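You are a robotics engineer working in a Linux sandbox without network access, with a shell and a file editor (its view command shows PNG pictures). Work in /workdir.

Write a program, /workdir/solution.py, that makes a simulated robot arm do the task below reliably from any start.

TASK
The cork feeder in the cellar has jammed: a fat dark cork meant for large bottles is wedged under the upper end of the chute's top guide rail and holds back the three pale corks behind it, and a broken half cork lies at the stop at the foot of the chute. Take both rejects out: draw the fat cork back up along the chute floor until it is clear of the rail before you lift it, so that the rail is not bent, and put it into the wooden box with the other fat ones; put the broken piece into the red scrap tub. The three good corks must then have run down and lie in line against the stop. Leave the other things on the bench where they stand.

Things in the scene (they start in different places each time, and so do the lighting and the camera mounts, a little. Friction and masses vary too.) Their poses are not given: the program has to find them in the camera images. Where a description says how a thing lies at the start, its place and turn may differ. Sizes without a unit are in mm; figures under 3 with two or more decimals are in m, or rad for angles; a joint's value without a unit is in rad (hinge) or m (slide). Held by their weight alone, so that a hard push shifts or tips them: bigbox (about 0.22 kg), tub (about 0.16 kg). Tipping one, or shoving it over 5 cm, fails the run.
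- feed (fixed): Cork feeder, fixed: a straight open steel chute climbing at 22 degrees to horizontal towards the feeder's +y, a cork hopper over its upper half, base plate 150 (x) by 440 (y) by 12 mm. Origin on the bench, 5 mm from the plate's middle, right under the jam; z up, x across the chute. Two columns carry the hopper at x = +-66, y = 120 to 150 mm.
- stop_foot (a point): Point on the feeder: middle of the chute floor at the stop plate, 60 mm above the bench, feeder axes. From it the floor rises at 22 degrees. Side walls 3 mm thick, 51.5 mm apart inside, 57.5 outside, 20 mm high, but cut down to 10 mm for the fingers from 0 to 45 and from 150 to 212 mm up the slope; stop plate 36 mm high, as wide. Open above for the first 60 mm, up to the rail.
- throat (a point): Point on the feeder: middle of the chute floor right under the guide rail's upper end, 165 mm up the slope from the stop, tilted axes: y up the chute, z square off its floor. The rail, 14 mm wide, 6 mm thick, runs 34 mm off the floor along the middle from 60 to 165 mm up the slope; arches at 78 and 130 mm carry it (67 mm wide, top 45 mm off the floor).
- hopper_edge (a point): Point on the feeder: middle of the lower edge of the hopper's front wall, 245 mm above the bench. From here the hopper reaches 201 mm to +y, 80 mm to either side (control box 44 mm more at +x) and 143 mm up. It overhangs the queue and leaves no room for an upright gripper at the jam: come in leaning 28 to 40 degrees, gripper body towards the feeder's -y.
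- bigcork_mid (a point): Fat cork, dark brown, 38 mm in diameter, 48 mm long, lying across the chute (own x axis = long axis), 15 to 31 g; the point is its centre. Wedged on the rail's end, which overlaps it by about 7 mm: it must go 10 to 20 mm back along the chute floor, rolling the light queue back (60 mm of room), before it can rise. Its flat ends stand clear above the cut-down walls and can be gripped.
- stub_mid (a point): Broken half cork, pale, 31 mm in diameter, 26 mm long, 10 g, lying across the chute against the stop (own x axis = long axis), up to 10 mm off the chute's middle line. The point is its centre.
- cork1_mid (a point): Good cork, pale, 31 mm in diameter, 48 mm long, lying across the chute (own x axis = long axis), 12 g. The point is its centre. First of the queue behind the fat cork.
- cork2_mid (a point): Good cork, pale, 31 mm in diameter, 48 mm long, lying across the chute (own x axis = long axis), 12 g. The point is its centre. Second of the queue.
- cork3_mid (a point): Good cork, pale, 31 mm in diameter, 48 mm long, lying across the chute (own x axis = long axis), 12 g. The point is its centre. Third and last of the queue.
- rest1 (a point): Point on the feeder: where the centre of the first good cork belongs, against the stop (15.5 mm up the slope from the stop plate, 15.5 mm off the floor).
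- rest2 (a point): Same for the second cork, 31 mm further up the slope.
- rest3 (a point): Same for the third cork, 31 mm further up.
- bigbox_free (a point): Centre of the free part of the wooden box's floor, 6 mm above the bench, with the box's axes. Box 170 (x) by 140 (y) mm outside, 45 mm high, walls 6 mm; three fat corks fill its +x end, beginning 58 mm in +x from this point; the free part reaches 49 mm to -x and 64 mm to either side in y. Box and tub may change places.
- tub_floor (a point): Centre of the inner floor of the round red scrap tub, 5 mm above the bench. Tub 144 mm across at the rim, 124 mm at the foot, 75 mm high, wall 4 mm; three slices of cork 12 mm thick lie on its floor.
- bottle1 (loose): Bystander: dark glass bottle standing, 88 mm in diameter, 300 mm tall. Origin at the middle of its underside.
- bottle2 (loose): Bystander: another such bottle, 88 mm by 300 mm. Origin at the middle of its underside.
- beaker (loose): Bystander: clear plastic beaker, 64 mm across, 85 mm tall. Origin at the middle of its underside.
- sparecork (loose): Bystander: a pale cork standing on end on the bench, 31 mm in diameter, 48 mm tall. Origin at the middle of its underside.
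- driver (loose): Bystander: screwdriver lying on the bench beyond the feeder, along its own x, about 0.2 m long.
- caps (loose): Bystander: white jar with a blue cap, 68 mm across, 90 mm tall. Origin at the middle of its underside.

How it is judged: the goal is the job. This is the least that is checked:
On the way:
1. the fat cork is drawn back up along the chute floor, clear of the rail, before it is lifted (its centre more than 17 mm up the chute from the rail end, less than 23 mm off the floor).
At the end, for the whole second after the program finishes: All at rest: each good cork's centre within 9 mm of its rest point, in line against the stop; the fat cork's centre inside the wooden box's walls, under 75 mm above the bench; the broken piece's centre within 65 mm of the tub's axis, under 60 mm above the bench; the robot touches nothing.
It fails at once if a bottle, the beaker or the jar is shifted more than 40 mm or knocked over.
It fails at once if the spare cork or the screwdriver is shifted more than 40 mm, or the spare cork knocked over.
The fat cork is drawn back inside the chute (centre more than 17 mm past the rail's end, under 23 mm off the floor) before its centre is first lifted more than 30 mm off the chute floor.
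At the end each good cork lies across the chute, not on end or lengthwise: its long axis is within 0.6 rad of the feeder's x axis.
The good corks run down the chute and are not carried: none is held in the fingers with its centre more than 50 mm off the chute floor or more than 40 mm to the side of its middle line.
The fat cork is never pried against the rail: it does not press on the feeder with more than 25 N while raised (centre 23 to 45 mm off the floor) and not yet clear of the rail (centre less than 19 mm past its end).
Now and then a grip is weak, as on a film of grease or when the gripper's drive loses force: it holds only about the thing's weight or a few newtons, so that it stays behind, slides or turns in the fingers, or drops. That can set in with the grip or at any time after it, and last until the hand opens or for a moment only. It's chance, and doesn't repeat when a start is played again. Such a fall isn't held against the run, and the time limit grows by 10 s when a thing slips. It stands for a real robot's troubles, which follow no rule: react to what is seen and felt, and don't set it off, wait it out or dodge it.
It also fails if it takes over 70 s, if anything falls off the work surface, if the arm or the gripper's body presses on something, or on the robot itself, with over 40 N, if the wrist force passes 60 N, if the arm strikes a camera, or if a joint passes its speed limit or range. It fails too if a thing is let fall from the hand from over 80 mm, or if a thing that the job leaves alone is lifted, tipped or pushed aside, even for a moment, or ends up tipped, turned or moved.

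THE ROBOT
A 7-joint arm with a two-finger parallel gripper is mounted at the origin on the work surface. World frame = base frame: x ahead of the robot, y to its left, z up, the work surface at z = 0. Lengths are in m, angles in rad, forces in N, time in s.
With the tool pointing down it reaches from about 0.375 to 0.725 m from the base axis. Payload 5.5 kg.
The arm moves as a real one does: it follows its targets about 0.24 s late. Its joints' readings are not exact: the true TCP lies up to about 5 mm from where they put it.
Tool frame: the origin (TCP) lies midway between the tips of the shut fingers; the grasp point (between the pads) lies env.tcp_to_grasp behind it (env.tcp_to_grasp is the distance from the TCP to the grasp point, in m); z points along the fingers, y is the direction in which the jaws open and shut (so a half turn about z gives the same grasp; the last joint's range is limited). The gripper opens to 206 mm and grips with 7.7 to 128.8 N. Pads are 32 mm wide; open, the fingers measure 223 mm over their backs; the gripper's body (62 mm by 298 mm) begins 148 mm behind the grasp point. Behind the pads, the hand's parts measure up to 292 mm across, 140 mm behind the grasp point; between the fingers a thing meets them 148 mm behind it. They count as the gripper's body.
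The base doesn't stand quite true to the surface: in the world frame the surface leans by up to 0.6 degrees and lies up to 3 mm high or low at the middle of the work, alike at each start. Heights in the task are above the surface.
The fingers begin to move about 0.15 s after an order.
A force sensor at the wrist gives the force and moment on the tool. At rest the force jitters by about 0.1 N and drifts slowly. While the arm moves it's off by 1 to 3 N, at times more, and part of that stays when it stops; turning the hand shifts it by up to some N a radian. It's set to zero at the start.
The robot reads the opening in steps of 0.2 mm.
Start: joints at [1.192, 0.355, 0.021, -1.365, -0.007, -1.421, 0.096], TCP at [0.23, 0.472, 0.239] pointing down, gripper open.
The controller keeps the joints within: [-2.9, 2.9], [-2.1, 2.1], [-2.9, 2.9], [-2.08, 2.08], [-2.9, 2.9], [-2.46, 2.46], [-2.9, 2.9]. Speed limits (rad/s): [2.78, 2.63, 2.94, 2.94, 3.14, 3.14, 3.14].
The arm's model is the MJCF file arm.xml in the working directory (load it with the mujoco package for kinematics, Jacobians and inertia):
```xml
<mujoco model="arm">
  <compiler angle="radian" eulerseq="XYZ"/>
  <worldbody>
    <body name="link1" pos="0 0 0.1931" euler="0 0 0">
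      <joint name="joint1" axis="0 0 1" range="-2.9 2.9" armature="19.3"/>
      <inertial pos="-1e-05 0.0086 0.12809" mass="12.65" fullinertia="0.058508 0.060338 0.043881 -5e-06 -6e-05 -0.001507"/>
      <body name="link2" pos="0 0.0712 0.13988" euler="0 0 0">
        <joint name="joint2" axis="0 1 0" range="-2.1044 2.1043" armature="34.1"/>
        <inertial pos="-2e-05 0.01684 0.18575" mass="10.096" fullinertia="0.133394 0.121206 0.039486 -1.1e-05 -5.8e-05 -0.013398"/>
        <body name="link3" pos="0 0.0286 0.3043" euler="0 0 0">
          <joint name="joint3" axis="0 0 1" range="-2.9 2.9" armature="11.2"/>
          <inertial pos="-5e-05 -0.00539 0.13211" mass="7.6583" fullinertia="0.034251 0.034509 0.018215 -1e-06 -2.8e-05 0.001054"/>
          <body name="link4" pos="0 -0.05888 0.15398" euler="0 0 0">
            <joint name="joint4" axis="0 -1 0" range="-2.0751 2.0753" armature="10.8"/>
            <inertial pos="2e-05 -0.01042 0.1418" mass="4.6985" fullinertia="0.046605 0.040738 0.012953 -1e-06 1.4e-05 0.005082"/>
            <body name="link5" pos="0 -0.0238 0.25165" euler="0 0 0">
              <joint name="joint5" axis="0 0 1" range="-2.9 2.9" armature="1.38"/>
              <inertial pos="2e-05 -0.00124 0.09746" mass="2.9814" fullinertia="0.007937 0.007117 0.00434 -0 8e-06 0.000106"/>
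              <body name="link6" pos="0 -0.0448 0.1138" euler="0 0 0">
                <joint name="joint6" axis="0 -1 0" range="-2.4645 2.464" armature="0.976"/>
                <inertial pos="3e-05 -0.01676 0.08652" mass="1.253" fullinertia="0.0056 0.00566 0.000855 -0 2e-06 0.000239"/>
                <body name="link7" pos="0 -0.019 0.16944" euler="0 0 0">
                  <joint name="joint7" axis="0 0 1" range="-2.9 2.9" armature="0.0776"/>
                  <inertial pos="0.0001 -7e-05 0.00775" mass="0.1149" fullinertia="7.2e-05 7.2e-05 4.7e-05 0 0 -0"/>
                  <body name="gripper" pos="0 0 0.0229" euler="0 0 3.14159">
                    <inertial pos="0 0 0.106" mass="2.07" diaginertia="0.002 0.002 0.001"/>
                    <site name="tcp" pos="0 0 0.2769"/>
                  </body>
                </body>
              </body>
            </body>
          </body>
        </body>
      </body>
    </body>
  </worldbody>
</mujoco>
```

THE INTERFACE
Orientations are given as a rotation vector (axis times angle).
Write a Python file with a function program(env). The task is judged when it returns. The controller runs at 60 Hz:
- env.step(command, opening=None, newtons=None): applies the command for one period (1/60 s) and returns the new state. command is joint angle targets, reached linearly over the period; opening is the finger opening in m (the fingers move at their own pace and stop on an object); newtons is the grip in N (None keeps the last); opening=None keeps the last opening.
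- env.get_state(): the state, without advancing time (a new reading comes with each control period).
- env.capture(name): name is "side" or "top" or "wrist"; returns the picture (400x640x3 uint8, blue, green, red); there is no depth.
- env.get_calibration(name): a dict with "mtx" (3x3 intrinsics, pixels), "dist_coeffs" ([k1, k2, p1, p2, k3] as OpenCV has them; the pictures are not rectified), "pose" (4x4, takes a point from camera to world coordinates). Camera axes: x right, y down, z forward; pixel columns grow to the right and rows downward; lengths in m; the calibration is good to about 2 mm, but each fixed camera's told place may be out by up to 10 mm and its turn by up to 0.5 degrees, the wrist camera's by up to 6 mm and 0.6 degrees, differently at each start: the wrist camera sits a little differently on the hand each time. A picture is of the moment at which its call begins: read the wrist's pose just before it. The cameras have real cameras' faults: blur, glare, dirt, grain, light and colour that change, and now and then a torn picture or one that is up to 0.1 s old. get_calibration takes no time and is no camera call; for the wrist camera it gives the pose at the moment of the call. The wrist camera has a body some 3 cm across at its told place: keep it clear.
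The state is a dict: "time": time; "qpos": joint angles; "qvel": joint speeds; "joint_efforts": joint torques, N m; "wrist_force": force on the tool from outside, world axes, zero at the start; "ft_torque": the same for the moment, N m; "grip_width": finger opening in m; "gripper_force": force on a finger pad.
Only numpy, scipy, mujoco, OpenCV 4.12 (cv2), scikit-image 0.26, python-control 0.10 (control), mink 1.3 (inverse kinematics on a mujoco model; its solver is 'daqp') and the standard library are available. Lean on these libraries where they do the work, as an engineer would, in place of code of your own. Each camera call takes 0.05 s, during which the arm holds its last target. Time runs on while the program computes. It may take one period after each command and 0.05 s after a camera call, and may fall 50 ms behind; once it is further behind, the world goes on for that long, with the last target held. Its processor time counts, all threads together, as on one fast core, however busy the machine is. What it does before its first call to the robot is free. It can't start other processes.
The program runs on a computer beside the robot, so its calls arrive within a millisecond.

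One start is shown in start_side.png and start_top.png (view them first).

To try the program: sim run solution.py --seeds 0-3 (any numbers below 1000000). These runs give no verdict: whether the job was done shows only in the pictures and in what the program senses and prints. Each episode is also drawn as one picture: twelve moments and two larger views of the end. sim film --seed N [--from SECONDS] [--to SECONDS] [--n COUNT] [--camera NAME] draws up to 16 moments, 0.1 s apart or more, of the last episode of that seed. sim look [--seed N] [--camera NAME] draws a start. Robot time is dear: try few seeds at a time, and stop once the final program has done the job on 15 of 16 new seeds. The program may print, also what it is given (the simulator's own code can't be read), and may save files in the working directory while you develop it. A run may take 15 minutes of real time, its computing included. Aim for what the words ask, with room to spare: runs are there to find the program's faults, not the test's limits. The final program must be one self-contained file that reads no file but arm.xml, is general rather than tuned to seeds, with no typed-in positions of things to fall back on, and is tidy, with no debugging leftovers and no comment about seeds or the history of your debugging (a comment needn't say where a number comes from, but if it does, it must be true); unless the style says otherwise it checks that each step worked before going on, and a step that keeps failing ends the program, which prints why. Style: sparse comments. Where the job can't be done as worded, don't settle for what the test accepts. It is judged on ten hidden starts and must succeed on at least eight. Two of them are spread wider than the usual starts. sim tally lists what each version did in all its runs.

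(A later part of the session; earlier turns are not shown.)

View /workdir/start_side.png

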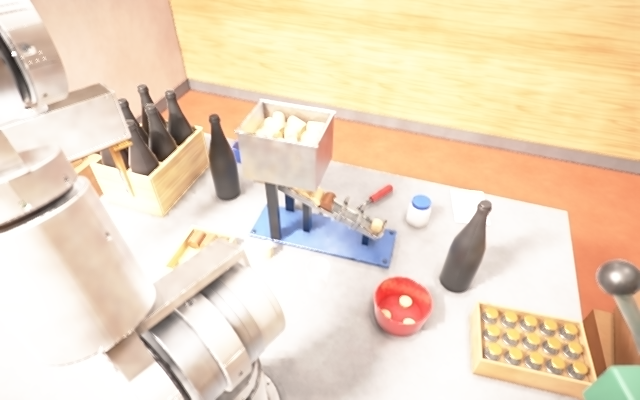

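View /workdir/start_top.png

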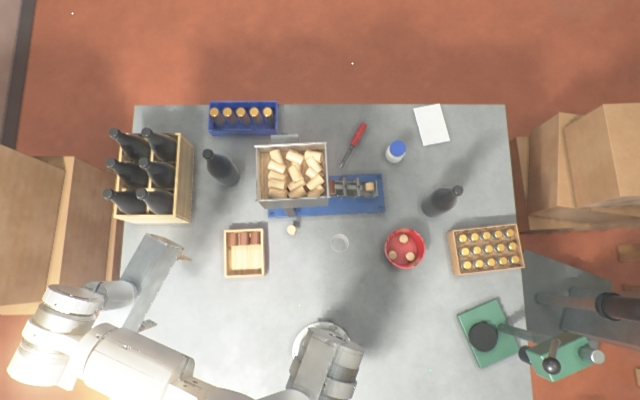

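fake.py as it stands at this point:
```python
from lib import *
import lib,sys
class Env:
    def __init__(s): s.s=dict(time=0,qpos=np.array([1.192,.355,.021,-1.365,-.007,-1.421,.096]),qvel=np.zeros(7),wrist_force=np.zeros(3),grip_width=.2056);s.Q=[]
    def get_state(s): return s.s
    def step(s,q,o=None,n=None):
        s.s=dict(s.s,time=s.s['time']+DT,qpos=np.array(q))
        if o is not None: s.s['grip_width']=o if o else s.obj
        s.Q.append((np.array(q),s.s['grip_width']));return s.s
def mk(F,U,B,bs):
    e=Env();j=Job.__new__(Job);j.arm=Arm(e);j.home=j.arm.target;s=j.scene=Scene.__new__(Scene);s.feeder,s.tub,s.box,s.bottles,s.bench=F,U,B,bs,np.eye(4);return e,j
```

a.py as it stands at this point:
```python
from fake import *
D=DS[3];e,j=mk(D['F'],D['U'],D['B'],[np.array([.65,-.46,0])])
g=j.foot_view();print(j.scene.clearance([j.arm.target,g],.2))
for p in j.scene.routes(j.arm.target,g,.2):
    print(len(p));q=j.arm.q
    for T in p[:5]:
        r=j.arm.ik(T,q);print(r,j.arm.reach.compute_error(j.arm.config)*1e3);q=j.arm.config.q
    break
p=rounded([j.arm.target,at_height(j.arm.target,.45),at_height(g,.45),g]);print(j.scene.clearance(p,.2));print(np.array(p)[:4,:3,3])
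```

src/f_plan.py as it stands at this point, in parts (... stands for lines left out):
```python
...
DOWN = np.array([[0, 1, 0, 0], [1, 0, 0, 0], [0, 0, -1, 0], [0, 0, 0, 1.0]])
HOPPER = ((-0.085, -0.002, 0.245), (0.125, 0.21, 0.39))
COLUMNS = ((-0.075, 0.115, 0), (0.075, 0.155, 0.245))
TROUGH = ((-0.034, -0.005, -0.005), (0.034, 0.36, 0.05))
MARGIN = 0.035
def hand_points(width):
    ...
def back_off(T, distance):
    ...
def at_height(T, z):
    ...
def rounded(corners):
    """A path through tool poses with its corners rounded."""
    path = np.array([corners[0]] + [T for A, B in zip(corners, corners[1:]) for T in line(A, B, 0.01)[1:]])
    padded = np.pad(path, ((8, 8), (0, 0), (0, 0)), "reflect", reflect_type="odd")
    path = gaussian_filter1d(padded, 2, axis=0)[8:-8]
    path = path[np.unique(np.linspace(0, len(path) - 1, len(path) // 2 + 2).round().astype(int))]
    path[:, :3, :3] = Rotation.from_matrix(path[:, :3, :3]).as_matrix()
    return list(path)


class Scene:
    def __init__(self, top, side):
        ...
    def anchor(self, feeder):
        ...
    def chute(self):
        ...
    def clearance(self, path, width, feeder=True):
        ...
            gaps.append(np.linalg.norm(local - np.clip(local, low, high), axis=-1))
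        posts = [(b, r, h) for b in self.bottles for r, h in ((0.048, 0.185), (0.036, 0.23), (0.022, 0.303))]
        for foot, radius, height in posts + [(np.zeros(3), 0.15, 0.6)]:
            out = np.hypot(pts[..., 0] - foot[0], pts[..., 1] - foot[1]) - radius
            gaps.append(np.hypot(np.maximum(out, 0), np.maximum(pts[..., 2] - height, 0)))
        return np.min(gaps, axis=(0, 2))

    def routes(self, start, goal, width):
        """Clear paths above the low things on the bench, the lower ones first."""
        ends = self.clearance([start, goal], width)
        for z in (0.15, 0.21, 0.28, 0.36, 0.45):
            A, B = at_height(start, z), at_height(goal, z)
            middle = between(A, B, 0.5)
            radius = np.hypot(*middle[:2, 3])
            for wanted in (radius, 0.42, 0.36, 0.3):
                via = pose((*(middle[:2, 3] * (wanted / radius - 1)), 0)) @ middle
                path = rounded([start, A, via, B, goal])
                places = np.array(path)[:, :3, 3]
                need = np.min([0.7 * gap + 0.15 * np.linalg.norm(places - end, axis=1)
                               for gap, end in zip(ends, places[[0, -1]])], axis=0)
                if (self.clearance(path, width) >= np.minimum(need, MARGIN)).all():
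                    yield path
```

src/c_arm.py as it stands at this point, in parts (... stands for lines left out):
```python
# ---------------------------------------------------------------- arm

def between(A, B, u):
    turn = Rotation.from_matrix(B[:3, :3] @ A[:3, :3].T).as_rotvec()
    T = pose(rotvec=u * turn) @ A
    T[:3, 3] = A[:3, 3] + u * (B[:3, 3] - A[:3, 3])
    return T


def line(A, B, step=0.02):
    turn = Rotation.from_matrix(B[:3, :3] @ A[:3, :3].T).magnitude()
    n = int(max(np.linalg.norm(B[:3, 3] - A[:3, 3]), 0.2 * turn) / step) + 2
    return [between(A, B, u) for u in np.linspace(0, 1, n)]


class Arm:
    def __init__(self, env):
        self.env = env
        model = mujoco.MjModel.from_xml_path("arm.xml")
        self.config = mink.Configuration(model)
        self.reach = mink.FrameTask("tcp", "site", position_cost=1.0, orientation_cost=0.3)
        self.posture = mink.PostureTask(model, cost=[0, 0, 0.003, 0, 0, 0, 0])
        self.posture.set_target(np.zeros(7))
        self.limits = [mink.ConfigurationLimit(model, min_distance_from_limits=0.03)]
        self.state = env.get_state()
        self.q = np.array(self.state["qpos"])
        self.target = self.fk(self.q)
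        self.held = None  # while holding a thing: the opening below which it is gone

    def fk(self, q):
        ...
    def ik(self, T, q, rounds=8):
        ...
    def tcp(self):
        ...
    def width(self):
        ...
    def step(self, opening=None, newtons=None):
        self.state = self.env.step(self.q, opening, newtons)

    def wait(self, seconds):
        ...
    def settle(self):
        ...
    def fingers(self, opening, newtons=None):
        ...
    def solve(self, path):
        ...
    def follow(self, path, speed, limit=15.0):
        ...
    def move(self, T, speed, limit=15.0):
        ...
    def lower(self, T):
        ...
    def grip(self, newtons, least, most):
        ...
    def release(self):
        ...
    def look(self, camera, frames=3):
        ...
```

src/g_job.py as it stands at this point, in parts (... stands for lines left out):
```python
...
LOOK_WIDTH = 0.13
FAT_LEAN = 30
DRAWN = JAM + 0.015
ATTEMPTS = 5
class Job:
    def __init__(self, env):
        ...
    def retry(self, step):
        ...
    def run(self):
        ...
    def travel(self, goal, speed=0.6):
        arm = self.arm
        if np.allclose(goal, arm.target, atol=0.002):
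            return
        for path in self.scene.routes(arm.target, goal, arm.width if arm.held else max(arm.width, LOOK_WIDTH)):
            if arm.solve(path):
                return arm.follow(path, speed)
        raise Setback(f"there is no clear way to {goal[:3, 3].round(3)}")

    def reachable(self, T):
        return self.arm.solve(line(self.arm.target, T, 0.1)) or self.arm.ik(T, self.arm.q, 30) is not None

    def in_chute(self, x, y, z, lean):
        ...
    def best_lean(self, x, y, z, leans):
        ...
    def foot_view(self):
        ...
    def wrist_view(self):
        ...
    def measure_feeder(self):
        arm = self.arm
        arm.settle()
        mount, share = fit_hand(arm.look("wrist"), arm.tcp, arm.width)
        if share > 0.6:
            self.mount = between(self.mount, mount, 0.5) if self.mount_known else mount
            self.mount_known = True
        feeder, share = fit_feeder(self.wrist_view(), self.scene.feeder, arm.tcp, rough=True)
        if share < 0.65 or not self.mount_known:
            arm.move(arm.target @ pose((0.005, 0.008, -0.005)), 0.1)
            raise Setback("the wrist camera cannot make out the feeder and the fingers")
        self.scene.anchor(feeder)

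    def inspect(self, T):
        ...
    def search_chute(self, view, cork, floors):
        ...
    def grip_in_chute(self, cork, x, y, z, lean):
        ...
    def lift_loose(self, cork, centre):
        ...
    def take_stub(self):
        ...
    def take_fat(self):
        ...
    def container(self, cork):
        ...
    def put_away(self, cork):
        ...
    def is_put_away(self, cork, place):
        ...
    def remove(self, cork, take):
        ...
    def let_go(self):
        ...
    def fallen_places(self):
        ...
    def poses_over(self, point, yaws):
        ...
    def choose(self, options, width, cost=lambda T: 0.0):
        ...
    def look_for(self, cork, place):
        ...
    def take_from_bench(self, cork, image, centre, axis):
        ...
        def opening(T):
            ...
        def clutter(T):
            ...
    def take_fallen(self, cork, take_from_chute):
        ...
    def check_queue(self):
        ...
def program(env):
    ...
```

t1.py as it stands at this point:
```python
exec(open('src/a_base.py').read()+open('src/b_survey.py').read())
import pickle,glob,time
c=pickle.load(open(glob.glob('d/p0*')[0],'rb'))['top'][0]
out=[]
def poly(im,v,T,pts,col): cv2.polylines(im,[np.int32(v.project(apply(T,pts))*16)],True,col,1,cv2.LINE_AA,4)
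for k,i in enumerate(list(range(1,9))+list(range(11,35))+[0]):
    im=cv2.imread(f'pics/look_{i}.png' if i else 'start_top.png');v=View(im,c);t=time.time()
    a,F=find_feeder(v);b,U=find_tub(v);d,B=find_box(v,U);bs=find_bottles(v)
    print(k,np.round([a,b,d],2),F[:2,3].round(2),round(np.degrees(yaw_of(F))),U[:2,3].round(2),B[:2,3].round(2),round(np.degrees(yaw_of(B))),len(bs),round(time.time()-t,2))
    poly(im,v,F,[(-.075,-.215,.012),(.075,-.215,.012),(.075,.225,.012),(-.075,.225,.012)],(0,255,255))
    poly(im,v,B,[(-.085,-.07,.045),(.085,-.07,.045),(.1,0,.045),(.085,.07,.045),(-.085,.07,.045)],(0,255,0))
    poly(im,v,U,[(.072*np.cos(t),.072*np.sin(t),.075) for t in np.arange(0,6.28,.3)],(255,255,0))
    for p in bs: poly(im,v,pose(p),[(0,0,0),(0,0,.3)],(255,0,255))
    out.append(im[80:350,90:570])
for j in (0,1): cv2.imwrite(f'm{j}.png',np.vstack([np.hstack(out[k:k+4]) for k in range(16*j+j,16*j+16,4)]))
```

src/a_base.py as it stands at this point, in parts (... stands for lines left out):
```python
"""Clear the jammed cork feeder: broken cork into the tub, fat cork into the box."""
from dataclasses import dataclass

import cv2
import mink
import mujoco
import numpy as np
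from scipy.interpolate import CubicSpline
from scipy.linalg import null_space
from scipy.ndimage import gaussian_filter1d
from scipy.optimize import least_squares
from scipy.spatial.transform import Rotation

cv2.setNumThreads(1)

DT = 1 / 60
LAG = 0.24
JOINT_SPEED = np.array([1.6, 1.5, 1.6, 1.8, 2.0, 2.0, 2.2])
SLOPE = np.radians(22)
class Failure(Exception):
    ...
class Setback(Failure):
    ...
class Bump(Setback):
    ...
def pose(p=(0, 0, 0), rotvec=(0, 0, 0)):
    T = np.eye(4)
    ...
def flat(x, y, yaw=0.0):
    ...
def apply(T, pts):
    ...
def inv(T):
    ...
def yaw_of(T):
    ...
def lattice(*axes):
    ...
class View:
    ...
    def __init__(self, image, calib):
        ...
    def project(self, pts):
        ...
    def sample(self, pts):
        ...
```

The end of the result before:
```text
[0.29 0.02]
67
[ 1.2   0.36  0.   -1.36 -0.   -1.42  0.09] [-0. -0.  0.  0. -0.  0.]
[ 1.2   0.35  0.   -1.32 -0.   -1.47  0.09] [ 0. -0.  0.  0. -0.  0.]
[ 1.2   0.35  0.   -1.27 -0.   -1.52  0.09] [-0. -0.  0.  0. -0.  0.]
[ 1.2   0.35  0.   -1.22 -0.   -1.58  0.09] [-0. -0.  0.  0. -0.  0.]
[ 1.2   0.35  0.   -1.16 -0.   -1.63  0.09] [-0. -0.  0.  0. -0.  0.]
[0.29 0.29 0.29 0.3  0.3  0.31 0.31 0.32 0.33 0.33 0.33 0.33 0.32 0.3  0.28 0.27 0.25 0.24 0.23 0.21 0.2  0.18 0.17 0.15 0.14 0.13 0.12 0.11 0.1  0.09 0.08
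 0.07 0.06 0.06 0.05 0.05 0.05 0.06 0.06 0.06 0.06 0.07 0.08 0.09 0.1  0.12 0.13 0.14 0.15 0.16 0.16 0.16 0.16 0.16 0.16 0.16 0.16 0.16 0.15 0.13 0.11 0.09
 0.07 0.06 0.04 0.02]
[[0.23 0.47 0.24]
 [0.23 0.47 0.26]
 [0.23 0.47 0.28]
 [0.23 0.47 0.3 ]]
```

```bash
cd /workdir; sed -i 's/in p\[:5\]/in p/; s/;print(r,j.arm.reach/;print(r is None,j.arm.config.q,j.arm.reach/' a.py; python a.py | grep -B2 -A1 True | head -30;  python a.py | tail -16
```

```text
False [-0.34  0.62  0.   -0.35  0.41 -2.19 -1.46] [-0.  0. -0.  0.  0.  0.]
False [-0.37  0.71  0.   -0.16  0.45 -2.28 -1.44] [-0.  0. -0.  0.  0.  0.]
True [-0.52  0.96 -0.5   0.32  1.2  -2.41 -1.24] [ 0.52  1.63 -1.12 -1.2   1.84  1.12]
True [-0.68  1.03 -0.53  0.57  1.47 -2.42 -1.06] [  8.01  15.55   7.14  43.21  -8.16 -15.6 ]
True [-0.68  1.01 -0.65  0.46  1.48 -2.4  -1.22] [17.98 30.26 -2.81  5.4  21.66 -1.32]
True [-0.71  1.02 -0.66  0.46  1.48 -2.38 -1.25] [19.45 33.18  1.9  24.26 21.45 -6.07]
True [-0.69  1.05 -0.66  0.46  1.46 -2.38 -1.28] [18.79 33.48 -6.94 -6.62 26.73  1.59]
True [-0.63  1.07 -0.4   0.46  1.17 -2.41 -1.27] [ 18.61  15.34   6.04  42.37   8.84 -17.74]
True [-0.65  1.12 -0.5   0.5   1.3  -2.38 -1.24] [ 6.76  7.15  2.28 18.65  3.23 -6.97]
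False [-0.49  1.05 -0.11  0.27  0.69 -2.39 -1.43] [-0.03  0.09 -0.11 -0.29  0.21  0.24]
True [-0.42  0.98  0.51  0.23 -0.05 -2.43 -1.56] [ 0.09 -1.2   0.68 -4.32  0.02  0.  ]
True [-0.42  0.94  0.86  0.2  -0.46 -2.43 -1.64] [ 0.24 -2.95  1.31 -8.45  0.69  0.01]
False [-0.39  0.92  1.28  0.31 -1.03 -2.43 -1.82] [ 0.02 -0.2  -0.02  0.1   0.36 -0.  ]
False [-0.36  0.96  1.23  0.38 -1.04 -2.43 -1.88] [ 0.02 -0.13 -0.02  0.11  0.29  0.  ]
False [-0.33  1.    1.19  0.44 -1.04 -2.43 -1.92] [ 0.01 -0.09 -0.02  0.09  0.24  0.  ]
False [-0.3   1.04  1.15  0.5  -1.03 -2.43 -1.96] [ 0.01 -0.07 -0.02  0.07  0.21  0.  ]
False [-0.28  1.08  1.11  0.55 -1.02 -2.43 -2.  ] [ 0.01 -0.06 -0.02  0.06  0.19  0.  ]
False [-0.26  1.13  1.07  0.6  -1.   -2.43 -2.03] [ 0.01 -0.05 -0.01  0.04  0.17  0.  ]
False [-0.25  1.17  1.04  0.65 -0.98 -2.43 -2.05] [ 0.01 -0.05 -0.01  0.03  0.16  0.  ]
False [-0.23  1.21  1.01  0.69 -0.95 -2.43 -2.07] [ 0.01 -0.04 -0.01  0.02  0.15  0.  ]
False [-0.22  1.26  0.98  0.73 -0.93 -2.43 -2.09] [ 0.01 -0.04 -0.01  0.01  0.14  0.  ]
False [-0.21  1.3   0.95  0.77 -0.9  -2.43 -2.1 ] [ 0.01 -0.04 -0.01  0.    0.12 -0.  ]
[0.29 0.29 0.29 0.3  0.3  0.31 0.31 0.32 0.33 0.33 0.33 0.33 0.32 0.3  0.28 0.27 0.25 0.24 0.23 0.21 0.2  0.18 0.17 0.15 0.14 0.13 0.12 0.11 0.1  0.09 0.08
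 0.07 0.06 0.06 0.05 0.05 0.05 0.06 0.06 0.06 0.06 0.07 0.08 0.09 0.1  0.12 0.13 0.14 0.15 0.16 0.16 0.16 0.16 0.16 0.16 0.16 0.16 0.16 0.15 0.13 0.11 0.09
 0.07 0.06 0.04 0.02]
[[0.23 0.47 0.24]
 [0.23 0.47 0.26]
 [0.23 0.47 0.28]
 [0.23 0.47 0.3 ]]
```

```bash
cd /workdir; python - <<'E'
s=open('src/f_plan.py').read()
s=s[:s.index('    def routes')]+'''    def routes(self, start, goal, width):
        """Clear paths above the low things on the bench, the shorter ones first."""
        options = []
        for low in (0.15, 0.22, 0.3):
            A, B = at_height(start, low), at_height(goal, low)
            options.append([start, A, B, goal])
            middles = between(A, B, np.array([0.3, 0.7]))
            for high, radius in lattice((0.22, 0.3, 0.37, 0.46), (0.52, 0.44, 0.38, 0.33, 0.28)):
                vias = [at_height(flat(*T[:2, 3] * (radius / np.hypot(*T[:2, 3]) - 1)) @ T, high) for T in middles]
                options.append([start, A, *vias, B, goal])
        options.sort(key=lambda corners: np.linalg.norm(np.diff(np.array(corners)[:, :3, 3], axis=0), axis=1).sum())
        ends = self.clearance([start, goal], width)
        for path in map(rounded, options):
            places = path[:, :3, 3]
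            need = np.min([0.7 * gap + 0.15 * np.linalg.norm(places - end, axis=1) - 0.002
                           for gap, end in zip(ends, places[[0, -1]])], axis=0)
            if (self.clearance(path, width) >= np.minimum(need, MARGIN)).all():
                yield path


'''
s=s.replace('    return list(path)\n','    return path\n')
open('src/f_plan.py','w').write(s)
s=open('src/c_arm.py').read()
a=s.index('def between');b=s.index('def line')
s=s[:a]+'''def between(A, B, shares):
    shares = np.array(shares)[:, None]
    turn = Rotation.from_matrix(B[:3, :3] @ A[:3, :3].T).as_rotvec()
    poses = np.tile(A, (len(shares), 1, 1))
    poses[:, :3, :3] = Rotation.from_rotvec(shares * turn).as_matrix() @ A[:3, :3]
    poses[:, :3, 3] += shares * (B[:3, 3] - A[:3, 3])
    return poses


'''+s[b:]
s=s.replace('[between(A, B, u) for u in np.linspace(0, 1, n)]','between(A, B, np.linspace(0, 1, n))')
s=s.replace('        self.config = mink','        model.jnt_range[3, 1] = -0.15  # keep the elbow bent\n        self.config = mink')
open('src/c_arm.py','w').write(s)
s=open('src/g_job.py').read()
s=s.replace('between(self.mount, mount, 0.5)','between(self.mount, mount, [0.5])[0]')
s=s.replace("self.arm.solve(line(self.arm.target, T, 0.1)) or self.arm.ik(T, self.arm.q, 30) is not None","self.arm.ik(T, self.arm.q, 25) is not None")
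open('src/g_job.py','w').write(s)
E
sed -i 's/between(A, B, np.array(\[0.3, 0.7\]))/between(A, B, (0.3, 0.7))/' src/f_plan.py
cat > t2.py <<'E'
from fake import *
r=np.random.default_rng(1);U=r.uniform;n=0;R=[]
lib.fat_cork_place=lambda *a:(JAM if not j.arm.held else DRAWN,1)
while n<150:
    F=flat(U(.46,.73),U(-.15,.15),np.radians(U(-28,10)));P=[flat(U(.27,.52),U(.16,.42),U(-.5,.5)),flat(U(.28,.53),U(-.42,-.2),U(-.5,.5))]
    bs=[np.array([U(.5,.76),U(-.55,-.33),0]),np.array([U(.6,.76),U(.3,.45),0])]
    def gap(p):
        l=apply(inv(F),p)[:2];return np.linalg.norm(l-np.clip(l,(-.075,-.215),(.075,.225)))
    if min(gap(T[:3,3]) for T in P)<.09 or min(gap(b) for b in bs)<.09 or min(np.linalg.norm(b-T[:3,3]) for b in bs for T in P)<.135: continue
    n+=1;P=P[::r.choice([1,-1])];e,j=mk(F,*P,bs);j.wrist_view=lambda:None
    def insp(T):
        j.arm.step(LOOK_WIDTH);j.travel(T)
    j.inspect=insp;j.search_chute=lambda *a:np.array([0,.016,.0155]);st=0;t=time.process_time()
    try:
        e.obj=.026;j.take_stub();st=1;lean=np.degrees(np.arccos(-j.arm.target[2,2]));j.put_away(STUB);st=2;e.obj=.048;j.take_fat();st=3;j.put_away(FAT);st=4;insp(j.foot_view())
        Q=np.array([q for q,w in e.Q]);t=time.process_time()-t
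        R.append([e.s['time'],t,lean,abs(np.diff(Q,axis=0)).max()*60,abs(Q[:,2]).max(),j.scene.clearance([j.arm.fk(q) for q in Q[::4]],.07,False).min()*1e3])
    except Failure as x: print(n,st,x,F[:2,3],np.degrees(yaw_of(F)).round(),P[0][:2,3],P[1][:2,3],apply(inv(F),bs[0]))
print(np.percentile(R,[0,5,50,95,100],axis=0))
E
time python t2.py
```

```text
1 2 there is no clear way to [ 0.67 -0.11  0.2 ] [ 0.68 -0.05] -7.0 [0.32 0.42] [ 0.34 -0.4 ] [ 0.06 -0.34  0.  ]
2 2 there is no clear way to [ 0.63 -0.07  0.2 ] [ 0.64 -0.01] -6.0 [0.48 0.35] [ 0.39 -0.34] [-0.04 -0.48  0.  ]
3 2 there is no clear way to [ 0.66 -0.1   0.2 ] [ 0.66 -0.04] -4.0 [0.37 0.26] [ 0.28 -0.31] [-0.07 -0.35  0.  ]
5 2 there is no clear way to [0.48 0.07 0.2 ] [0.48 0.13] -4.0 [0.3  0.19] [ 0.3  -0.28] [ 0.06 -0.5   0.  ]
6 3 there is no clear way to [0.39 0.41 0.05] [ 0.61 -0.  ] -12.0 [ 0.49 -0.41] [0.41 0.41] [ 0.12 -0.4   0.  ]
7 3 there is no clear way to [0.34 0.34 0.05] [ 0.58 -0.02] -4.0 [ 0.37 -0.3 ] [0.37 0.34] [-0.03 -0.32  0.  ]
8 2 there is no clear way to [0.72 0.04 0.2 ] [0.72 0.09] 9.0 [0.32 0.28] [ 0.43 -0.36] [-0.17 -0.48  0.  ]
9 2 there is no clear way to [ 0.63 -0.07  0.2 ] [ 0.64 -0.02] -12.0 [0.45 0.24] [ 0.35 -0.33] [-0.   -0.48  0.  ]
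10 0 there is no clear way to [ 0.65 -0.15  0.15] [0.63 0.02] 5.0 [ 0.31 -0.3 ] [0.32 0.19] [-0.14 -0.4   0.  ]
12 3 there is no clear way to [0.43 0.19 0.05] [ 0.57 -0.14] -22.0 [ 0.34 -0.26] [0.46 0.18] [ 0.07 -0.32  0.  ]
13 2 there is no clear way to [ 0.61 -0.06  0.2 ] [ 0.62 -0.  ] -12.0 [0.44 0.25] [ 0.46 -0.39] [ 0.19 -0.3   0.  ]
14 3 there is no clear way to [0.33 0.22 0.05] [ 0.68 -0.06] -4.0 [ 0.3 -0.4] [0.36 0.22] [-0.14 -0.32  0.  ]
15 2 there is no clear way to [ 0.59 -0.04  0.2 ] [0.6  0.01] -9.0 [0.32 0.27] [ 0.38 -0.31] [ 0.02 -0.4   0.  ]
16 0 there is no clear way to [ 0.57 -0.24  0.15] [ 0.58 -0.07] -3.0 [0.51 0.37] [ 0.34 -0.25] [ 0.17 -0.44  0.  ]
17 2 there is no clear way to [ 0.67 -0.11  0.2 ] [ 0.67 -0.05] 0.0 [0.36 0.24] [ 0.32 -0.4 ] [ 0.05 -0.39  0.  ]
18 2 there is no clear way to [ 0.47 -0.05  0.2 ] [0.49 0.01] -18.0 [0.34 0.35] [ 0.5  -0.34] [ 0.39 -0.42  0.  ]
19 3 there is no clear way to [0.25 0.28 0.05] [ 0.53 -0.09] -14.0 [ 0.34 -0.37] [0.27 0.27] [ 0.09 -0.34  0.  ]
21 3 there is no clear way to [0.46 0.28 0.05] [0.61 0.05] -16.0 [ 0.28 -0.28] [0.49 0.27] [ 0.29 -0.5   0.  ]
24 3 there is no clear way to [0.44 0.38 0.05] [0.56 0.01] 1.0 [ 0.34 -0.28] [0.47 0.38] [ 0.08 -0.51  0.  ]
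25 2 there is no clear way to [ 0.6  -0.13  0.2 ] [ 0.62 -0.07] -20.0 [0.5  0.32] [ 0.3  -0.34] [ 0.1 -0.4  0. ]
26 3 there is no clear way to [0.39 0.26 0.05] [ 0.67 -0.06] -10.0 [ 0.31 -0.3 ] [0.41 0.25] [-0.11 -0.32  0.  ]
27 3 there is no clear way to [0.44 0.33 0.05] [0.68 0.05] -12.0 [ 0.48 -0.32] [0.47 0.32] [ 0.11 -0.55  0.  ]
28 3 there is no clear way to [0.37 0.41 0.05] [0.57 0.05] -26.0 [ 0.31 -0.33] [0.4 0.4] [ 0.23 -0.43  0.  ]
30 3 there is no clear way to [0.28 0.4  0.05] [ 0.66 -0.09] -25.0 [ 0.33 -0.42] [0.3 0.4] [ 0.1  -0.41  0.  ]
31 2 there is no clear way to [ 0.69 -0.11  0.2 ] [ 0.69 -0.05] -8.0 [0.47 0.34] [ 0.4  -0.27] [-0.11 -0.42  0.  ]
33 3 there is no clear way to [0.33 0.35 0.05] [ 0.54 -0.05] -10.0 [ 0.28 -0.38] [0.36 0.35] [ 0.13 -0.4   0.  ]
34 0 there is no clear way to [ 0.67 -0.14  0.15] [0.64 0.03] 10.0 [ 0.29 -0.21] [0.43 0.26] [-0.11 -0.37  0.  ]
35 0 there is no clear way to [ 0.5  -0.23  0.15] [ 0.52 -0.06] -7.0 [0.37 0.33] [ 0.4  -0.42] [ 0.24 -0.27  0.  ]
36 0 there is no clear way to [ 0.56 -0.25  0.15] [ 0.56 -0.08] -3.0 [ 0.33 -0.29] [0.41 0.36] [ 0.18 -0.45  0.  ]
37 0 there is no clear way to [ 0.6  -0.22  0.15] [ 0.6  -0.04] -0.0 [ 0.3  -0.33] [0.3  0.18] [-0.08 -0.4   0.  ]
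38 0 there is no clear way to [ 0.63 -0.3   0.15] [ 0.66 -0.13] -9.0 [0.43 0.2 ] [ 0.34 -0.32] [ 0.09 -0.35  0.  ]
39 3 there is no clear way to [0.41 0.24 0.05] [ 0.7  -0.14] -16.0 [ 0.37 -0.23] [0.43 0.25] [-0.08 -0.43  0.  ]
40 0 there is no clear way to [ 0.68 -0.27  0.15] [ 0.67 -0.09] 3.0 [ 0.38 -0.32] [0.41 0.19] [ 0.05 -0.41  0.  ]
41 3 there is no clear way to [0.45 0.41 0.05] [ 0.6  -0.11] -28.0 [ 0.44 -0.41] [0.47 0.4 ] [ 0.2  -0.24  0.  ]
42 2 there is no clear way to [ 0.7  -0.12  0.2 ] [ 0.71 -0.06] -8.0 [0.38 0.37] [ 0.37 -0.32] [ 0.08 -0.42  0.  ]
43 3 there is no clear way to [0.4  0.31 0.05] [0.52 0.  ] -16.0 [ 0.39 -0.37] [0.43 0.31] [ 0.27 -0.45  0.  ]
44 2 there is no clear way to [ 0.63 -0.12  0.2 ] [ 0.64 -0.06] -14.0 [0.45 0.34] [ 0.43 -0.21] [ 0.18 -0.4   0.  ]
45 3 there is no clear way to [0.28 0.3  0.05] [ 0.67 -0.02] -17.0 [ 0.34 -0.23] [0.31 0.29] [ 0.07 -0.33  0.  ]
46 3 there is no clear way to [0.39 0.21 0.05] [ 0.62 -0.09] -16.0 [ 0.29 -0.23] [0.41 0.22] [ 0.15 -0.39  0.  ]
47 2 there is no clear way to [ 0.73 -0.03  0.2 ] [0.73 0.03] 7.0 [0.41 0.37] [ 0.38 -0.35] [-0.19 -0.39  0.  ]
48 0 there is no clear way to [ 0.61 -0.25  0.15] [ 0.59 -0.07] 7.0 [0.35 0.31] [ 0.45 -0.34] [-0.1  -0.44  0.  ]
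50 2 there is no clear way to [0.58 0.   0.2 ] [0.6  0.06] -13.0 [0.31 0.38] [ 0.34 -0.29] [ 0.22 -0.56  0.  ]
51 3 there is no clear way to [0.3  0.37 0.05] [0.5  0.04] -15.0 [ 0.42 -0.28] [0.32 0.38] [ 0.22 -0.44  0.  ]
52 2 there is no clear way to [ 0.54 -0.01  0.2 ] [0.55 0.04] -17.0 [0.43 0.37] [ 0.4  -0.33] [ 0.25 -0.32  0.  ]
54 0 there is no clear way to [ 0.55 -0.2   0.15] [ 0.54 -0.03] 1.0 [ 0.35 -0.29] [0.44 0.3 ] [ 0.04 -0.46  0.  ]
55 0 there is no clear way to [ 0.58 -0.21  0.15] [ 0.56 -0.04] 5.0 [0.45 0.4 ] [ 0.31 -0.3 ] [ 0.01 -0.4   0.  ]
56 0 there is no clear way to [ 0.58 -0.23  0.15] [ 0.59 -0.06] -4.0 [0.42 0.34] [ 0.4  -0.41] [ 0.06 -0.31  0.  ]
57 3 there is no clear way to [0.24 0.38 0.05] [ 0.7 -0.1] -6.0 [ 0.33 -0.21] [0.27 0.38] [-0.07 -0.36  0.  ]
58 3 there is no clear way to [0.28 0.24 0.05] [0.56 0.01] -28.0 [ 0.34 -0.33] [0.3  0.23] [ 0.42 -0.41  0.  ]
60 2 there is no clear way to [ 0.57 -0.18  0.2 ] [ 0.59 -0.12] -14.0 [0.3 0.4] [ 0.39 -0.4 ] [ 0.06 -0.31  0.  ]
62 2 there is no clear way to [ 0.7  -0.19  0.2 ] [ 0.72 -0.14] -20.0 [0.32 0.38] [ 0.46 -0.23] [ 0.15 -0.36  0.  ]
63 3 there is no clear way to [0.3  0.18 0.05] [ 0.6  -0.01] -15.0 [ 0.28 -0.26] [0.33 0.18] [ 0.21 -0.35  0.  ]
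64 0 there is no clear way to [ 0.5  -0.32  0.15] [ 0.54 -0.15] -11.0 [0.39 0.28] [ 0.32 -0.36] [ 0.08 -0.31  0.  ]
65 2 there is no clear way to [ 0.71 -0.03  0.2 ] [0.7  0.03] 9.0 [0.42 0.32] [ 0.48 -0.32] [-0.14 -0.4   0.  ]
66 2 there is no clear way to [ 0.51 -0.08  0.2 ] [ 0.52 -0.02] -10.0 [0.32 0.23] [ 0.42 -0.4 ] [ 0.21 -0.32  0.  ]
67 3 there is no clear way to [0.43 0.25 0.05] [ 0.59 -0.14] -23.0 [ 0.35 -0.21] [0.46 0.24] [ 0.23 -0.16  0.  ]
69 2 there is no clear way to [ 0.51 -0.01  0.2 ] [0.52 0.05] -4.0 [0.28 0.32] [ 0.34 -0.28] [ 0.11 -0.41  0.  ]
70 2 there is no clear way to [ 0.7  -0.07  0.2 ] [ 0.7  -0.01] 1.0 [0.42 0.26] [ 0.49 -0.31] [-0.08 -0.53  0.  ]
71 3 there is no clear way to [0.38 0.34 0.05] [ 0.61 -0.04] -22.0 [ 0.28 -0.34] [0.4  0.35] [ 0.15 -0.38  0.  ]
73 0 there is no clear way to [ 0.48 -0.19  0.15] [ 0.47 -0.01] 0.0 [0.39 0.38] [ 0.36 -0.41] [ 0.28 -0.34  0.  ]
75 3 there is no clear way to [0.28 0.24 0.05] [ 0.54 -0.12] -16.0 [ 0.32 -0.4 ] [0.3  0.25] [ 0.29 -0.27  0.  ]
76 0 there is no clear way to [ 0.59 -0.17  0.15] [ 0.57 -0.  ] 8.0 [0.46 0.3 ] [ 0.34 -0.4 ] [ 0.02 -0.48  0.  ]
77 0 the hand has no room at the chute [ 0.72 -0.13] 1.0 [0.29 0.2 ] [ 0.49 -0.28] [ 0.03 -0.39  0.  ]
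78 2 there is no clear way to [0.64 0.05 0.2 ] [0.64 0.11] 0.0 [0.47 0.23] [ 0.32 -0.25] [-0.01 -0.55  0.  ]
79 2 there is no clear way to [ 0.7  -0.05  0.2 ] [0.7  0.01] -5.0 [0.44 0.3 ] [ 0.34 -0.37] [-0.04 -0.49  0.  ]
80 2 there is no clear way to [0.51 0.01 0.2 ] [0.51 0.07] 2.0 [0.3 0.2] [ 0.29 -0.24] [ 0.16 -0.62  0.  ]
82 2 there is no clear way to [ 0.56 -0.08  0.2 ] [ 0.57 -0.02] -19.0 [0.45 0.3 ] [ 0.52 -0.39] [ 0.25 -0.37  0.  ]
83 0 there is no clear way to [ 0.61 -0.18  0.15] [ 0.58 -0.01] 10.0 [0.38 0.33] [ 0.41 -0.25] [ 0.04 -0.4   0.  ]
84 2 there is no clear way to [ 0.47 -0.    0.2 ] [0.48 0.05] -20.0 [0.28 0.28] [ 0.35 -0.38] [ 0.22 -0.55  0.  ]
85 3 there is no clear way to [0.37 0.18 0.05] [ 0.69 -0.07] -14.0 [ 0.42 -0.31] [0.39 0.17] [ 0.14 -0.42  0.  ]
86 3 there is no clear way to [0.32 0.35 0.05] [0.57 0.1 ] -10.0 [ 0.39 -0.24] [0.34 0.35] [ 0.14 -0.45  0.  ]
87 0 there is no clear way to [ 0.63 -0.29  0.15] [ 0.65 -0.12] -7.0 [0.42 0.2 ] [ 0.45 -0.4 ] [-0.07 -0.41  0.  ]
89 2 there is no clear way to [ 0.46 -0.1   0.2 ] [ 0.49 -0.05] -24.0 [0.28 0.36] [ 0.31 -0.34] [ 0.31 -0.38  0.  ]
90 3 there is no clear way to [0.31 0.42 0.05] [0.49 0.09] 4.0 [ 0.34 -0.39] [0.34 0.41] [ 0.24 -0.48  0.  ]
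92 0 there is no clear way to [ 0.56 -0.31  0.15] [ 0.55 -0.14] 2.0 [0.34 0.21] [ 0.39 -0.35] [ 0.2  -0.29  0.  ]
93 2 there is no clear way to [0.59 0.03 0.2 ] [0.58 0.09] 5.0 [0.35 0.4 ] [ 0.44 -0.21] [-0.11 -0.49  0.  ]
94 0 there is no clear way to [ 0.6  -0.2   0.15] [ 0.57 -0.03] 9.0 [0.29 0.21] [ 0.31 -0.28] [ 0.   -0.43  0.  ]
95 0 there is no clear way to [ 0.45 -0.22  0.15] [ 0.49 -0.05] -12.0 [ 0.38 -0.38] [0.28 0.27] [ 0.11 -0.37  0.  ]
97 3 there is no clear way to [0.42 0.19 0.05] [ 0.59 -0.04] -18.0 [ 0.35 -0.29] [0.44 0.2 ] [ 0.17 -0.28  0.  ]
98 3 there is no clear way to [0.36 0.38 0.05] [0.5  0.06] -3.0 [ 0.51 -0.4 ] [0.38 0.37] [ 0.07 -0.6   0.  ]
99 3 there is no clear way to [0.44 0.2  0.05] [0.58 0.02] -19.0 [ 0.33 -0.31] [0.46 0.19] [ 0.19 -0.52  0.  ]
100 0 there is no clear way to [ 0.46 -0.24  0.15] [ 0.5  -0.07] -11.0 [0.5  0.26] [ 0.28 -0.41] [ 0.22 -0.43  0.  ]
102 3 there is no clear way to [0.26 0.29 0.05] [ 0.57 -0.03] -1.0 [ 0.4  -0.42] [0.29 0.28] [ 0.08 -0.45  0.  ]
104 0 there is no clear way to [ 0.59 -0.27  0.15] [ 0.58 -0.09] 4.0 [0.4  0.33] [ 0.29 -0.39] [-0.09 -0.45  0.  ]
105 2 there is no clear way to [0.66 0.02 0.2 ] [0.66 0.08] 7.0 [0.43 0.29] [ 0.38 -0.24] [-0.19 -0.48  0.  ]
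106 2 there is no clear way to [ 0.62 -0.07  0.2 ] [ 0.63 -0.01] -5.0 [0.51 0.31] [ 0.36 -0.23] [-0.02 -0.34  0.  ]
108 3 there is no clear way to [0.42 0.37 0.05] [0.49 0.05] -3.0 [ 0.42 -0.34] [0.44 0.38] [ 0.3  -0.48  0.  ]
109 0 there is no clear way to [ 0.66 -0.14  0.15] [0.64 0.03] 5.0 [ 0.31 -0.31] [0.42 0.26] [-0.14 -0.38  0.  ]
110 0 there is no clear way to [ 0.48 -0.23  0.15] [ 0.47 -0.05] 5.0 [ 0.36 -0.4 ] [0.43 0.32] [ 0.17 -0.39  0.  ]
111 3 there is no clear way to [0.39 0.3  0.05] [0.48 0.04] -25.0 [ 0.33 -0.33] [0.41 0.29] [ 0.25 -0.39  0.  ]
112 0 there is no clear way to [ 0.56 -0.24  0.15] [ 0.56 -0.07] 2.0 [ 0.31 -0.42] [0.5  0.42] [ 0.13 -0.45  0.  ]
113 2 there is no clear way to [ 0.55 -0.16  0.2 ] [ 0.56 -0.1 ] -15.0 [0.34 0.16] [ 0.34 -0.27] [ 0.21 -0.34  0.  ]
114 3 there is no clear way to [0.47 0.37 0.05] [0.67 0.01] -3.0 [ 0.29 -0.22] [0.49 0.36] [ 0.08 -0.51  0.  ]
115 3 there is no clear way to [0.25 0.37 0.05] [0.47 0.15] -24.0 [ 0.29 -0.42] [0.28 0.37] [ 0.3  -0.54  0.  ]
116 2 there is no clear way to [ 0.69 -0.12  0.2 ] [ 0.69 -0.06] 0.0 [0.3  0.28] [ 0.4  -0.27] [ 0.05 -0.35  0.  ]
117 2 there is no clear way to [0.45 0.01 0.2 ] [0.47 0.06] -16.0 [0.28 0.4 ] [ 0.3  -0.26] [ 0.35 -0.39  0.  ]
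118 3 there is no clear way to [0.4  0.23 0.05] [ 0.58 -0.06] -7.0 [ 0.49 -0.41] [0.43 0.24] [ 0.1  -0.47  0.  ]
119 0 there is no clear way to [ 0.46 -0.14  0.15] [0.46 0.04] 1.0 [ 0.31 -0.29] [0.35 0.41] [ 0.13 -0.44  0.  ]
120 3 there is no clear way to [0.46 0.33 0.05] [ 0.54 -0.06] -21.0 [ 0.3  -0.23] [0.49 0.34] [ 0.19 -0.23  0.  ]
121 2 there is no clear way to [ 0.61 -0.16  0.2 ] [ 0.63 -0.1 ] -13.0 [0.36 0.34] [ 0.38 -0.24] [-0.02 -0.35  0.  ]
122 3 there is no clear way to [0.27 0.37 0.05] [ 0.69 -0.04] -8.0 [ 0.38 -0.36] [0.29 0.36] [-0.06 -0.42  0.  ]
123 3 there is no clear way to [0.29 0.3  0.05] [ 0.51 -0.02] -14.0 [ 0.3  -0.31] [0.31 0.29] [ 0.15 -0.47  0.  ]
125 2 there is no clear way to [ 0.65 -0.13  0.2 ] [ 0.66 -0.07] -8.0 [0.37 0.34] [ 0.42 -0.42] [ 0.02 -0.31  0.  ]
126 3 there is no clear way to [0.38 0.16 0.05] [0.7  0.01] 4.0 [ 0.29 -0.36] [0.4  0.18] [-0.02 -0.51  0.  ]
127 0 there is no clear way to [ 0.63 -0.25  0.15] [ 0.61 -0.08] 9.0 [ 0.34 -0.27] [0.3  0.24] [-0.   -0.36  0.  ]
128 2 there is no clear way to [ 0.46 -0.04  0.2 ] [0.47 0.01] -13.0 [0.3  0.36] [ 0.46 -0.32] [ 0.15 -0.49  0.  ]
130 3 there is no clear way to [0.4  0.41 0.05] [ 0.68 -0.03] 1.0 [ 0.36 -0.31] [0.43 0.4 ] [-0.04 -0.43  0.  ]
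131 3 there is no clear way to [0.35 0.25 0.05] [ 0.65 -0.06] -10.0 [ 0.29 -0.23] [0.37 0.26] [-0.04 -0.46  0.  ]
133 0 there is no clear way to [ 0.57 -0.29  0.15] [ 0.56 -0.12] 4.0 [ 0.38 -0.22] [0.4  0.29] [ 0.1  -0.43  0.  ]
134 0 there is no clear way to [ 0.69 -0.24  0.15] [ 0.68 -0.06] 5.0 [ 0.46 -0.39] [0.35 0.28] [-0.04 -0.44  0.  ]
137 2 there is no clear way to [ 0.72 -0.08  0.2 ] [ 0.73 -0.02] -8.0 [0.39 0.42] [ 0.45 -0.33] [ 0.01 -0.37  0.  ]
138 0 there is no clear way to [ 0.69 -0.17  0.15] [0.67 0.  ] 6.0 [0.4  0.21] [ 0.29 -0.22] [-0.19 -0.39  0.  ]
140 3 there is no clear way to [0.47 0.32 0.05] [0.61 0.03] -23.0 [ 0.34 -0.41] [0.49 0.31] [ 0.09 -0.4   0.  ]
142 0 the hand has no room at the chute [ 0.72 -0.11] -0.0 [ 0.51 -0.36] [0.34 0.23] [-0.14 -0.37  0.  ]
143 2 there is no clear way to [ 0.65 -0.08  0.2 ] [ 0.66 -0.02] -7.0 [0.46 0.17] [ 0.46 -0.41] [ 0.   -0.52  0.  ]
144 3 there is no clear way to [0.39 0.33 0.05] [ 0.66 -0.08] -7.0 [ 0.39 -0.35] [0.42 0.34] [-0.07 -0.42  0.  ]
145 0 there is no clear way to [ 0.54 -0.18  0.15] [ 0.53 -0.01] 4.0 [ 0.38 -0.31] [0.38 0.36] [ 0.03 -0.47  0.  ]
147 3 there is no clear way to [0.35 0.18 0.05] [0.59 0.06] 5.0 [ 0.29 -0.36] [0.37 0.18] [ 0.04 -0.45  0.  ]
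148 2 there is no clear way to [ 0.61 -0.17  0.2 ] [ 0.64 -0.11] -23.0 [0.34 0.39] [ 0.28 -0.23] [ 0.19 -0.23  0.  ]
149 2 there is no clear way to [ 0.61 -0.1   0.2 ] [ 0.62 -0.04] -8.0 [0.35 0.22] [ 0.31 -0.34] [ 0.09 -0.43  0.  ]
150 0 there is no clear way to [ 0.43 -0.23  0.15] [ 0.49 -0.06] -20.0 [0.41 0.32] [ 0.32 -0.37] [ 0.21 -0.26  0.  ]
[[ 30.43   0.19  22.     1.09   0.02  35.99]
 [ 30.93   0.2   22.     1.11   0.02  37.82]
 [ 32.2    0.22  22.     1.17   0.02  49.74]
 [ 34.12   0.26  22.     1.56   0.54  99.47]
 [ 34.18   0.43  22.     1.62   0.61 101.82]]

real	0m53.331s
user	0m53.432s
sys	0m0.215s
```

```bash
cd /workdir; python - <<'E'
s=open('src/f_plan.py').read()
s=s.replace('''        for low in (0.15, 0.22, 0.3):
            A, B = at_height(start, low), at_height(goal, low)
''','''        for out, low in ((0, 0.15), (0.025, 0.17), (0.03, 0.23), (0.06, 0.29)):
            A, B = (at_height(back_off(T, out), low) for T in (start, goal))
''').replace("0.7 * gap + 0.15 * np.linalg.norm(places - end, axis=1) - 0.002","0.8 * gap - 0.002 + 0.3 * np.maximum(np.linalg.norm(places - end, axis=1) - 0.12, 0)")
open('src/f_plan.py','w').write(s)
E
python t2.py | tail -40
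```

```text
106 2 there is no clear way to [ 0.62 -0.07  0.2 ] [ 0.63 -0.01] -5.0 [0.51 0.31] [ 0.36 -0.23] [-0.02 -0.34  0.  ]
108 3 there is no clear way to [0.42 0.37 0.05] [0.49 0.05] -3.0 [ 0.42 -0.34] [0.44 0.38] [ 0.3  -0.48  0.  ]
109 3 there is no clear way to [0.4  0.27 0.05] [0.64 0.03] 5.0 [ 0.31 -0.31] [0.42 0.26] [-0.14 -0.38  0.  ]
110 0 there is no clear way to [ 0.48 -0.23  0.15] [ 0.47 -0.05] 5.0 [ 0.36 -0.4 ] [0.43 0.32] [ 0.17 -0.39  0.  ]
111 3 there is no clear way to [0.39 0.3  0.05] [0.48 0.04] -25.0 [ 0.33 -0.33] [0.41 0.29] [ 0.25 -0.39  0.  ]
112 0 there is no clear way to [ 0.56 -0.24  0.15] [ 0.56 -0.07] 2.0 [ 0.31 -0.42] [0.5  0.42] [ 0.13 -0.45  0.  ]
113 2 there is no clear way to [ 0.55 -0.16  0.2 ] [ 0.56 -0.1 ] -15.0 [0.34 0.16] [ 0.34 -0.27] [ 0.21 -0.34  0.  ]
114 3 there is no clear way to [0.47 0.37 0.05] [0.67 0.01] -3.0 [ 0.29 -0.22] [0.49 0.36] [ 0.08 -0.51  0.  ]
115 3 there is no clear way to [0.25 0.37 0.05] [0.47 0.15] -24.0 [ 0.29 -0.42] [0.28 0.37] [ 0.3  -0.54  0.  ]
116 2 there is no clear way to [ 0.69 -0.12  0.2 ] [ 0.69 -0.06] 0.0 [0.3  0.28] [ 0.4  -0.27] [ 0.05 -0.35  0.  ]
117 2 there is no clear way to [0.45 0.01 0.2 ] [0.47 0.06] -16.0 [0.28 0.4 ] [ 0.3  -0.26] [ 0.35 -0.39  0.  ]
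118 3 there is no clear way to [0.4  0.23 0.05] [ 0.58 -0.06] -7.0 [ 0.49 -0.41] [0.43 0.24] [ 0.1  -0.47  0.  ]
119 3 there is no clear way to [0.32 0.43 0.05] [0.46 0.04] 1.0 [ 0.31 -0.29] [0.35 0.41] [ 0.13 -0.44  0.  ]
120 3 there is no clear way to [0.46 0.33 0.05] [ 0.54 -0.06] -21.0 [ 0.3  -0.23] [0.49 0.34] [ 0.19 -0.23  0.  ]
121 2 there is no clear way to [ 0.61 -0.16  0.2 ] [ 0.63 -0.1 ] -13.0 [0.36 0.34] [ 0.38 -0.24] [-0.02 -0.35  0.  ]
122 3 there is no clear way to [0.27 0.37 0.05] [ 0.69 -0.04] -8.0 [ 0.38 -0.36] [0.29 0.36] [-0.06 -0.42  0.  ]
123 3 there is no clear way to [0.29 0.3  0.05] [ 0.51 -0.02] -14.0 [ 0.3  -0.31] [0.31 0.29] [ 0.15 -0.47  0.  ]
125 2 there is no clear way to [ 0.65 -0.13  0.2 ] [ 0.66 -0.07] -8.0 [0.37 0.34] [ 0.42 -0.42] [ 0.02 -0.31  0.  ]
126 3 there is no clear way to [0.38 0.16 0.05] [0.7  0.01] 4.0 [ 0.29 -0.36] [0.4  0.18] [-0.02 -0.51  0.  ]
127 0 there is no clear way to [ 0.63 -0.25  0.15] [ 0.61 -0.08] 9.0 [ 0.34 -0.27] [0.3  0.24] [-0.   -0.36  0.  ]
128 2 there is no clear way to [ 0.46 -0.04  0.2 ] [0.47 0.01] -13.0 [0.3  0.36] [ 0.46 -0.32] [ 0.15 -0.49  0.  ]
130 3 there is no clear way to [0.4  0.41 0.05] [ 0.68 -0.03] 1.0 [ 0.36 -0.31] [0.43 0.4 ] [-0.04 -0.43  0.  ]
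131 3 there is no clear way to [0.35 0.25 0.05] [ 0.65 -0.06] -10.0 [ 0.29 -0.23] [0.37 0.26] [-0.04 -0.46  0.  ]
133 0 there is no clear way to [ 0.57 -0.29  0.15] [ 0.56 -0.12] 4.0 [ 0.38 -0.22] [0.4  0.29] [ 0.1  -0.43  0.  ]
134 0 there is no clear way to [ 0.69 -0.24  0.15] [ 0.68 -0.06] 5.0 [ 0.46 -0.39] [0.35 0.28] [-0.04 -0.44  0.  ]
137 2 there is no clear way to [ 0.72 -0.08  0.2 ] [ 0.73 -0.02] -8.0 [0.39 0.42] [ 0.45 -0.33] [ 0.01 -0.37  0.  ]
138 2 there is no clear way to [ 0.68 -0.05  0.2 ] [0.67 0.  ] 6.0 [0.4  0.21] [ 0.29 -0.22] [-0.19 -0.39  0.  ]
142 0 the hand has no room at the chute [ 0.72 -0.11] -0.0 [ 0.51 -0.36] [0.34 0.23] [-0.14 -0.37  0.  ]
143 2 there is no clear way to [ 0.65 -0.08  0.2 ] [ 0.66 -0.02] -7.0 [0.46 0.17] [ 0.46 -0.41] [ 0.   -0.52  0.  ]
144 3 there is no clear way to [0.39 0.33 0.05] [ 0.66 -0.08] -7.0 [ 0.39 -0.35] [0.42 0.34] [-0.07 -0.42  0.  ]
145 3 there is no clear way to [0.36 0.37 0.05] [ 0.53 -0.01] 4.0 [ 0.38 -0.31] [0.38 0.36] [ 0.03 -0.47  0.  ]
147 3 there is no clear way to [0.35 0.18 0.05] [0.59 0.06] 5.0 [ 0.29 -0.36] [0.37 0.18] [ 0.04 -0.45  0.  ]
148 2 there is no clear way to [ 0.61 -0.17  0.2 ] [ 0.64 -0.11] -23.0 [0.34 0.39] [ 0.28 -0.23] [ 0.19 -0.23  0.  ]
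149 2 there is no clear way to [ 0.61 -0.1   0.2 ] [ 0.62 -0.04] -8.0 [0.35 0.22] [ 0.31 -0.34] [ 0.09 -0.43  0.  ]
150 2 there is no clear way to [ 0.47 -0.12  0.2 ] [ 0.49 -0.06] -20.0 [0.41 0.32] [ 0.32 -0.37] [ 0.21 -0.26  0.  ]
[[ 30.15   0.17  22.     1.08   0.02  29.41]
 [ 30.87   0.18  22.     1.09   0.02  36.12]
 [ 32.43   0.22  22.     1.18   0.02  45.9 ]
 [ 35.82   0.46  22.     1.39   0.5   97.75]
 [ 37.6    0.74  22.     1.62   0.61 101.82]]
```

```bash
cd /workdir; python - <<'E'
s=open('src/f_plan.py').read()
s=s[:s.index('    def routes')]+'''    def routes(self, start, goal, width):
        """Clear paths above the low things on the bench, through at most two waypoints, the shorter ones first."""
        A, B = (at_height(back_off(T, 0.02), 0.15) for T in (start, goal))
        spots = [pose((r * np.cos(a), r * np.sin(a), z), (0, 0, a)) for a, r, z in
                 lattice(np.radians(np.arange(-45, 61, 15)), (0.31, 0.39, 0.48), (0.19, 0.29, 0.45))]
        nodes = [A, B] + [at_height(T, z) for T in (A, B) for z in (0.23, 0.3)]
        nodes += [T @ flat(0, 0, -np.pi / 2) @ DOWN for T in spots]
        nodes += [pose((T - end)[:3, 3]) @ end for T in spots for end in (A, B)]
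        need = np.minimum(0.8 * self.clearance(nodes, width), MARGIN)
        keep = (need >= MARGIN) | (np.arange(len(nodes)) < 2)
        nodes, need = np.array(nodes)[keep], need[keep]

        @cache
        def free(i, j):
            return self.clearance(line(nodes[i], nodes[j], 0.03), width).min() >= min(need[i], need[j])

        traces = np.einsum("iab,jab->ij", nodes[:, :3, :3], nodes[:, :3, :3])
        cost = cdist(nodes[:, :3, 3], nodes[:, :3, 3]) + 0.1 * np.arccos(np.clip((traces - 1) / 2, -1, 1))
        total = cost[0, :, None] + cost + cost[1]
        for i, j in zip(*np.unravel_index(total.argsort(None), total.shape)):
            if free(0, i) and free(j, 1) and free(i, j):
                yield rounded([start, A, nodes[i], nodes[j], B, goal])


'''
s=s.replace("for T in line(A, B, 0.01)[1:]])","if not np.allclose(A, B)\n                                    for T in line(A, B, 0.01)[1:]])")
open('src/f_plan.py','w').write(s)
s=open('src/a_base.py').read()
s=s.replace('import dataclass\n','import dataclass\nfrom functools import cache\nfrom itertools import islice\n').replace('from scipy.spatial.transform','from scipy.spatial.distance import cdist\nfrom scipy.spatial.transform')
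open('src/a_base.py','w').write(s)
s=open('src/g_job.py').read()
s=s.replace("        for path in self.scene.routes(arm.target, goal, arm.width if arm.held else max(arm.width, LOOK_WIDTH)):","        for path in islice(self.scene.routes(arm.target, goal, max(arm.width, arm.opening)), 60):")
open('src/g_job.py','w').write(s)
s=open('src/c_arm.py').read()
s=s.replace("        self.held = None  #","        self.opening = self.width\n        self.held = None  #").replace("        self.state = self.env.step(","        self.opening = self.opening if opening is None else opening\n        self.state = self.env.step(")
open('src/c_arm.py','w').write(s)
E
python t2.py | tail -40
```

```text
40 2 there is no clear way to [ 0.68 -0.15  0.2 ] [ 0.67 -0.09] 3.0 [ 0.38 -0.32] [0.41 0.19] [ 0.05 -0.41  0.  ]
47 2 there is no clear way to [ 0.73 -0.03  0.2 ] [0.73 0.03] 7.0 [0.41 0.37] [ 0.38 -0.35] [-0.19 -0.39  0.  ]
77 0 the hand has no room at the chute [ 0.72 -0.13] 1.0 [0.29 0.2 ] [ 0.49 -0.28] [ 0.03 -0.39  0.  ]
134 2 there is no clear way to [ 0.68 -0.12  0.2 ] [ 0.68 -0.06] 5.0 [ 0.46 -0.39] [0.35 0.28] [-0.04 -0.44  0.  ]
142 0 the hand has no room at the chute [ 0.72 -0.11] -0.0 [ 0.51 -0.36] [0.34 0.23] [-0.14 -0.37  0.  ]
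[[ 30.37   0.21   0.     1.01   0.02  17.41]
 [ 31.47   0.23  15.     1.06   0.02  23.49]
 [ 34.02   0.38  22.     1.25   0.02  41.54]
 [ 37.53   1.31  22.     1.63   0.52  86.23]
 [ 39.65   1.66  22.     1.78   0.83 116.14]]
```

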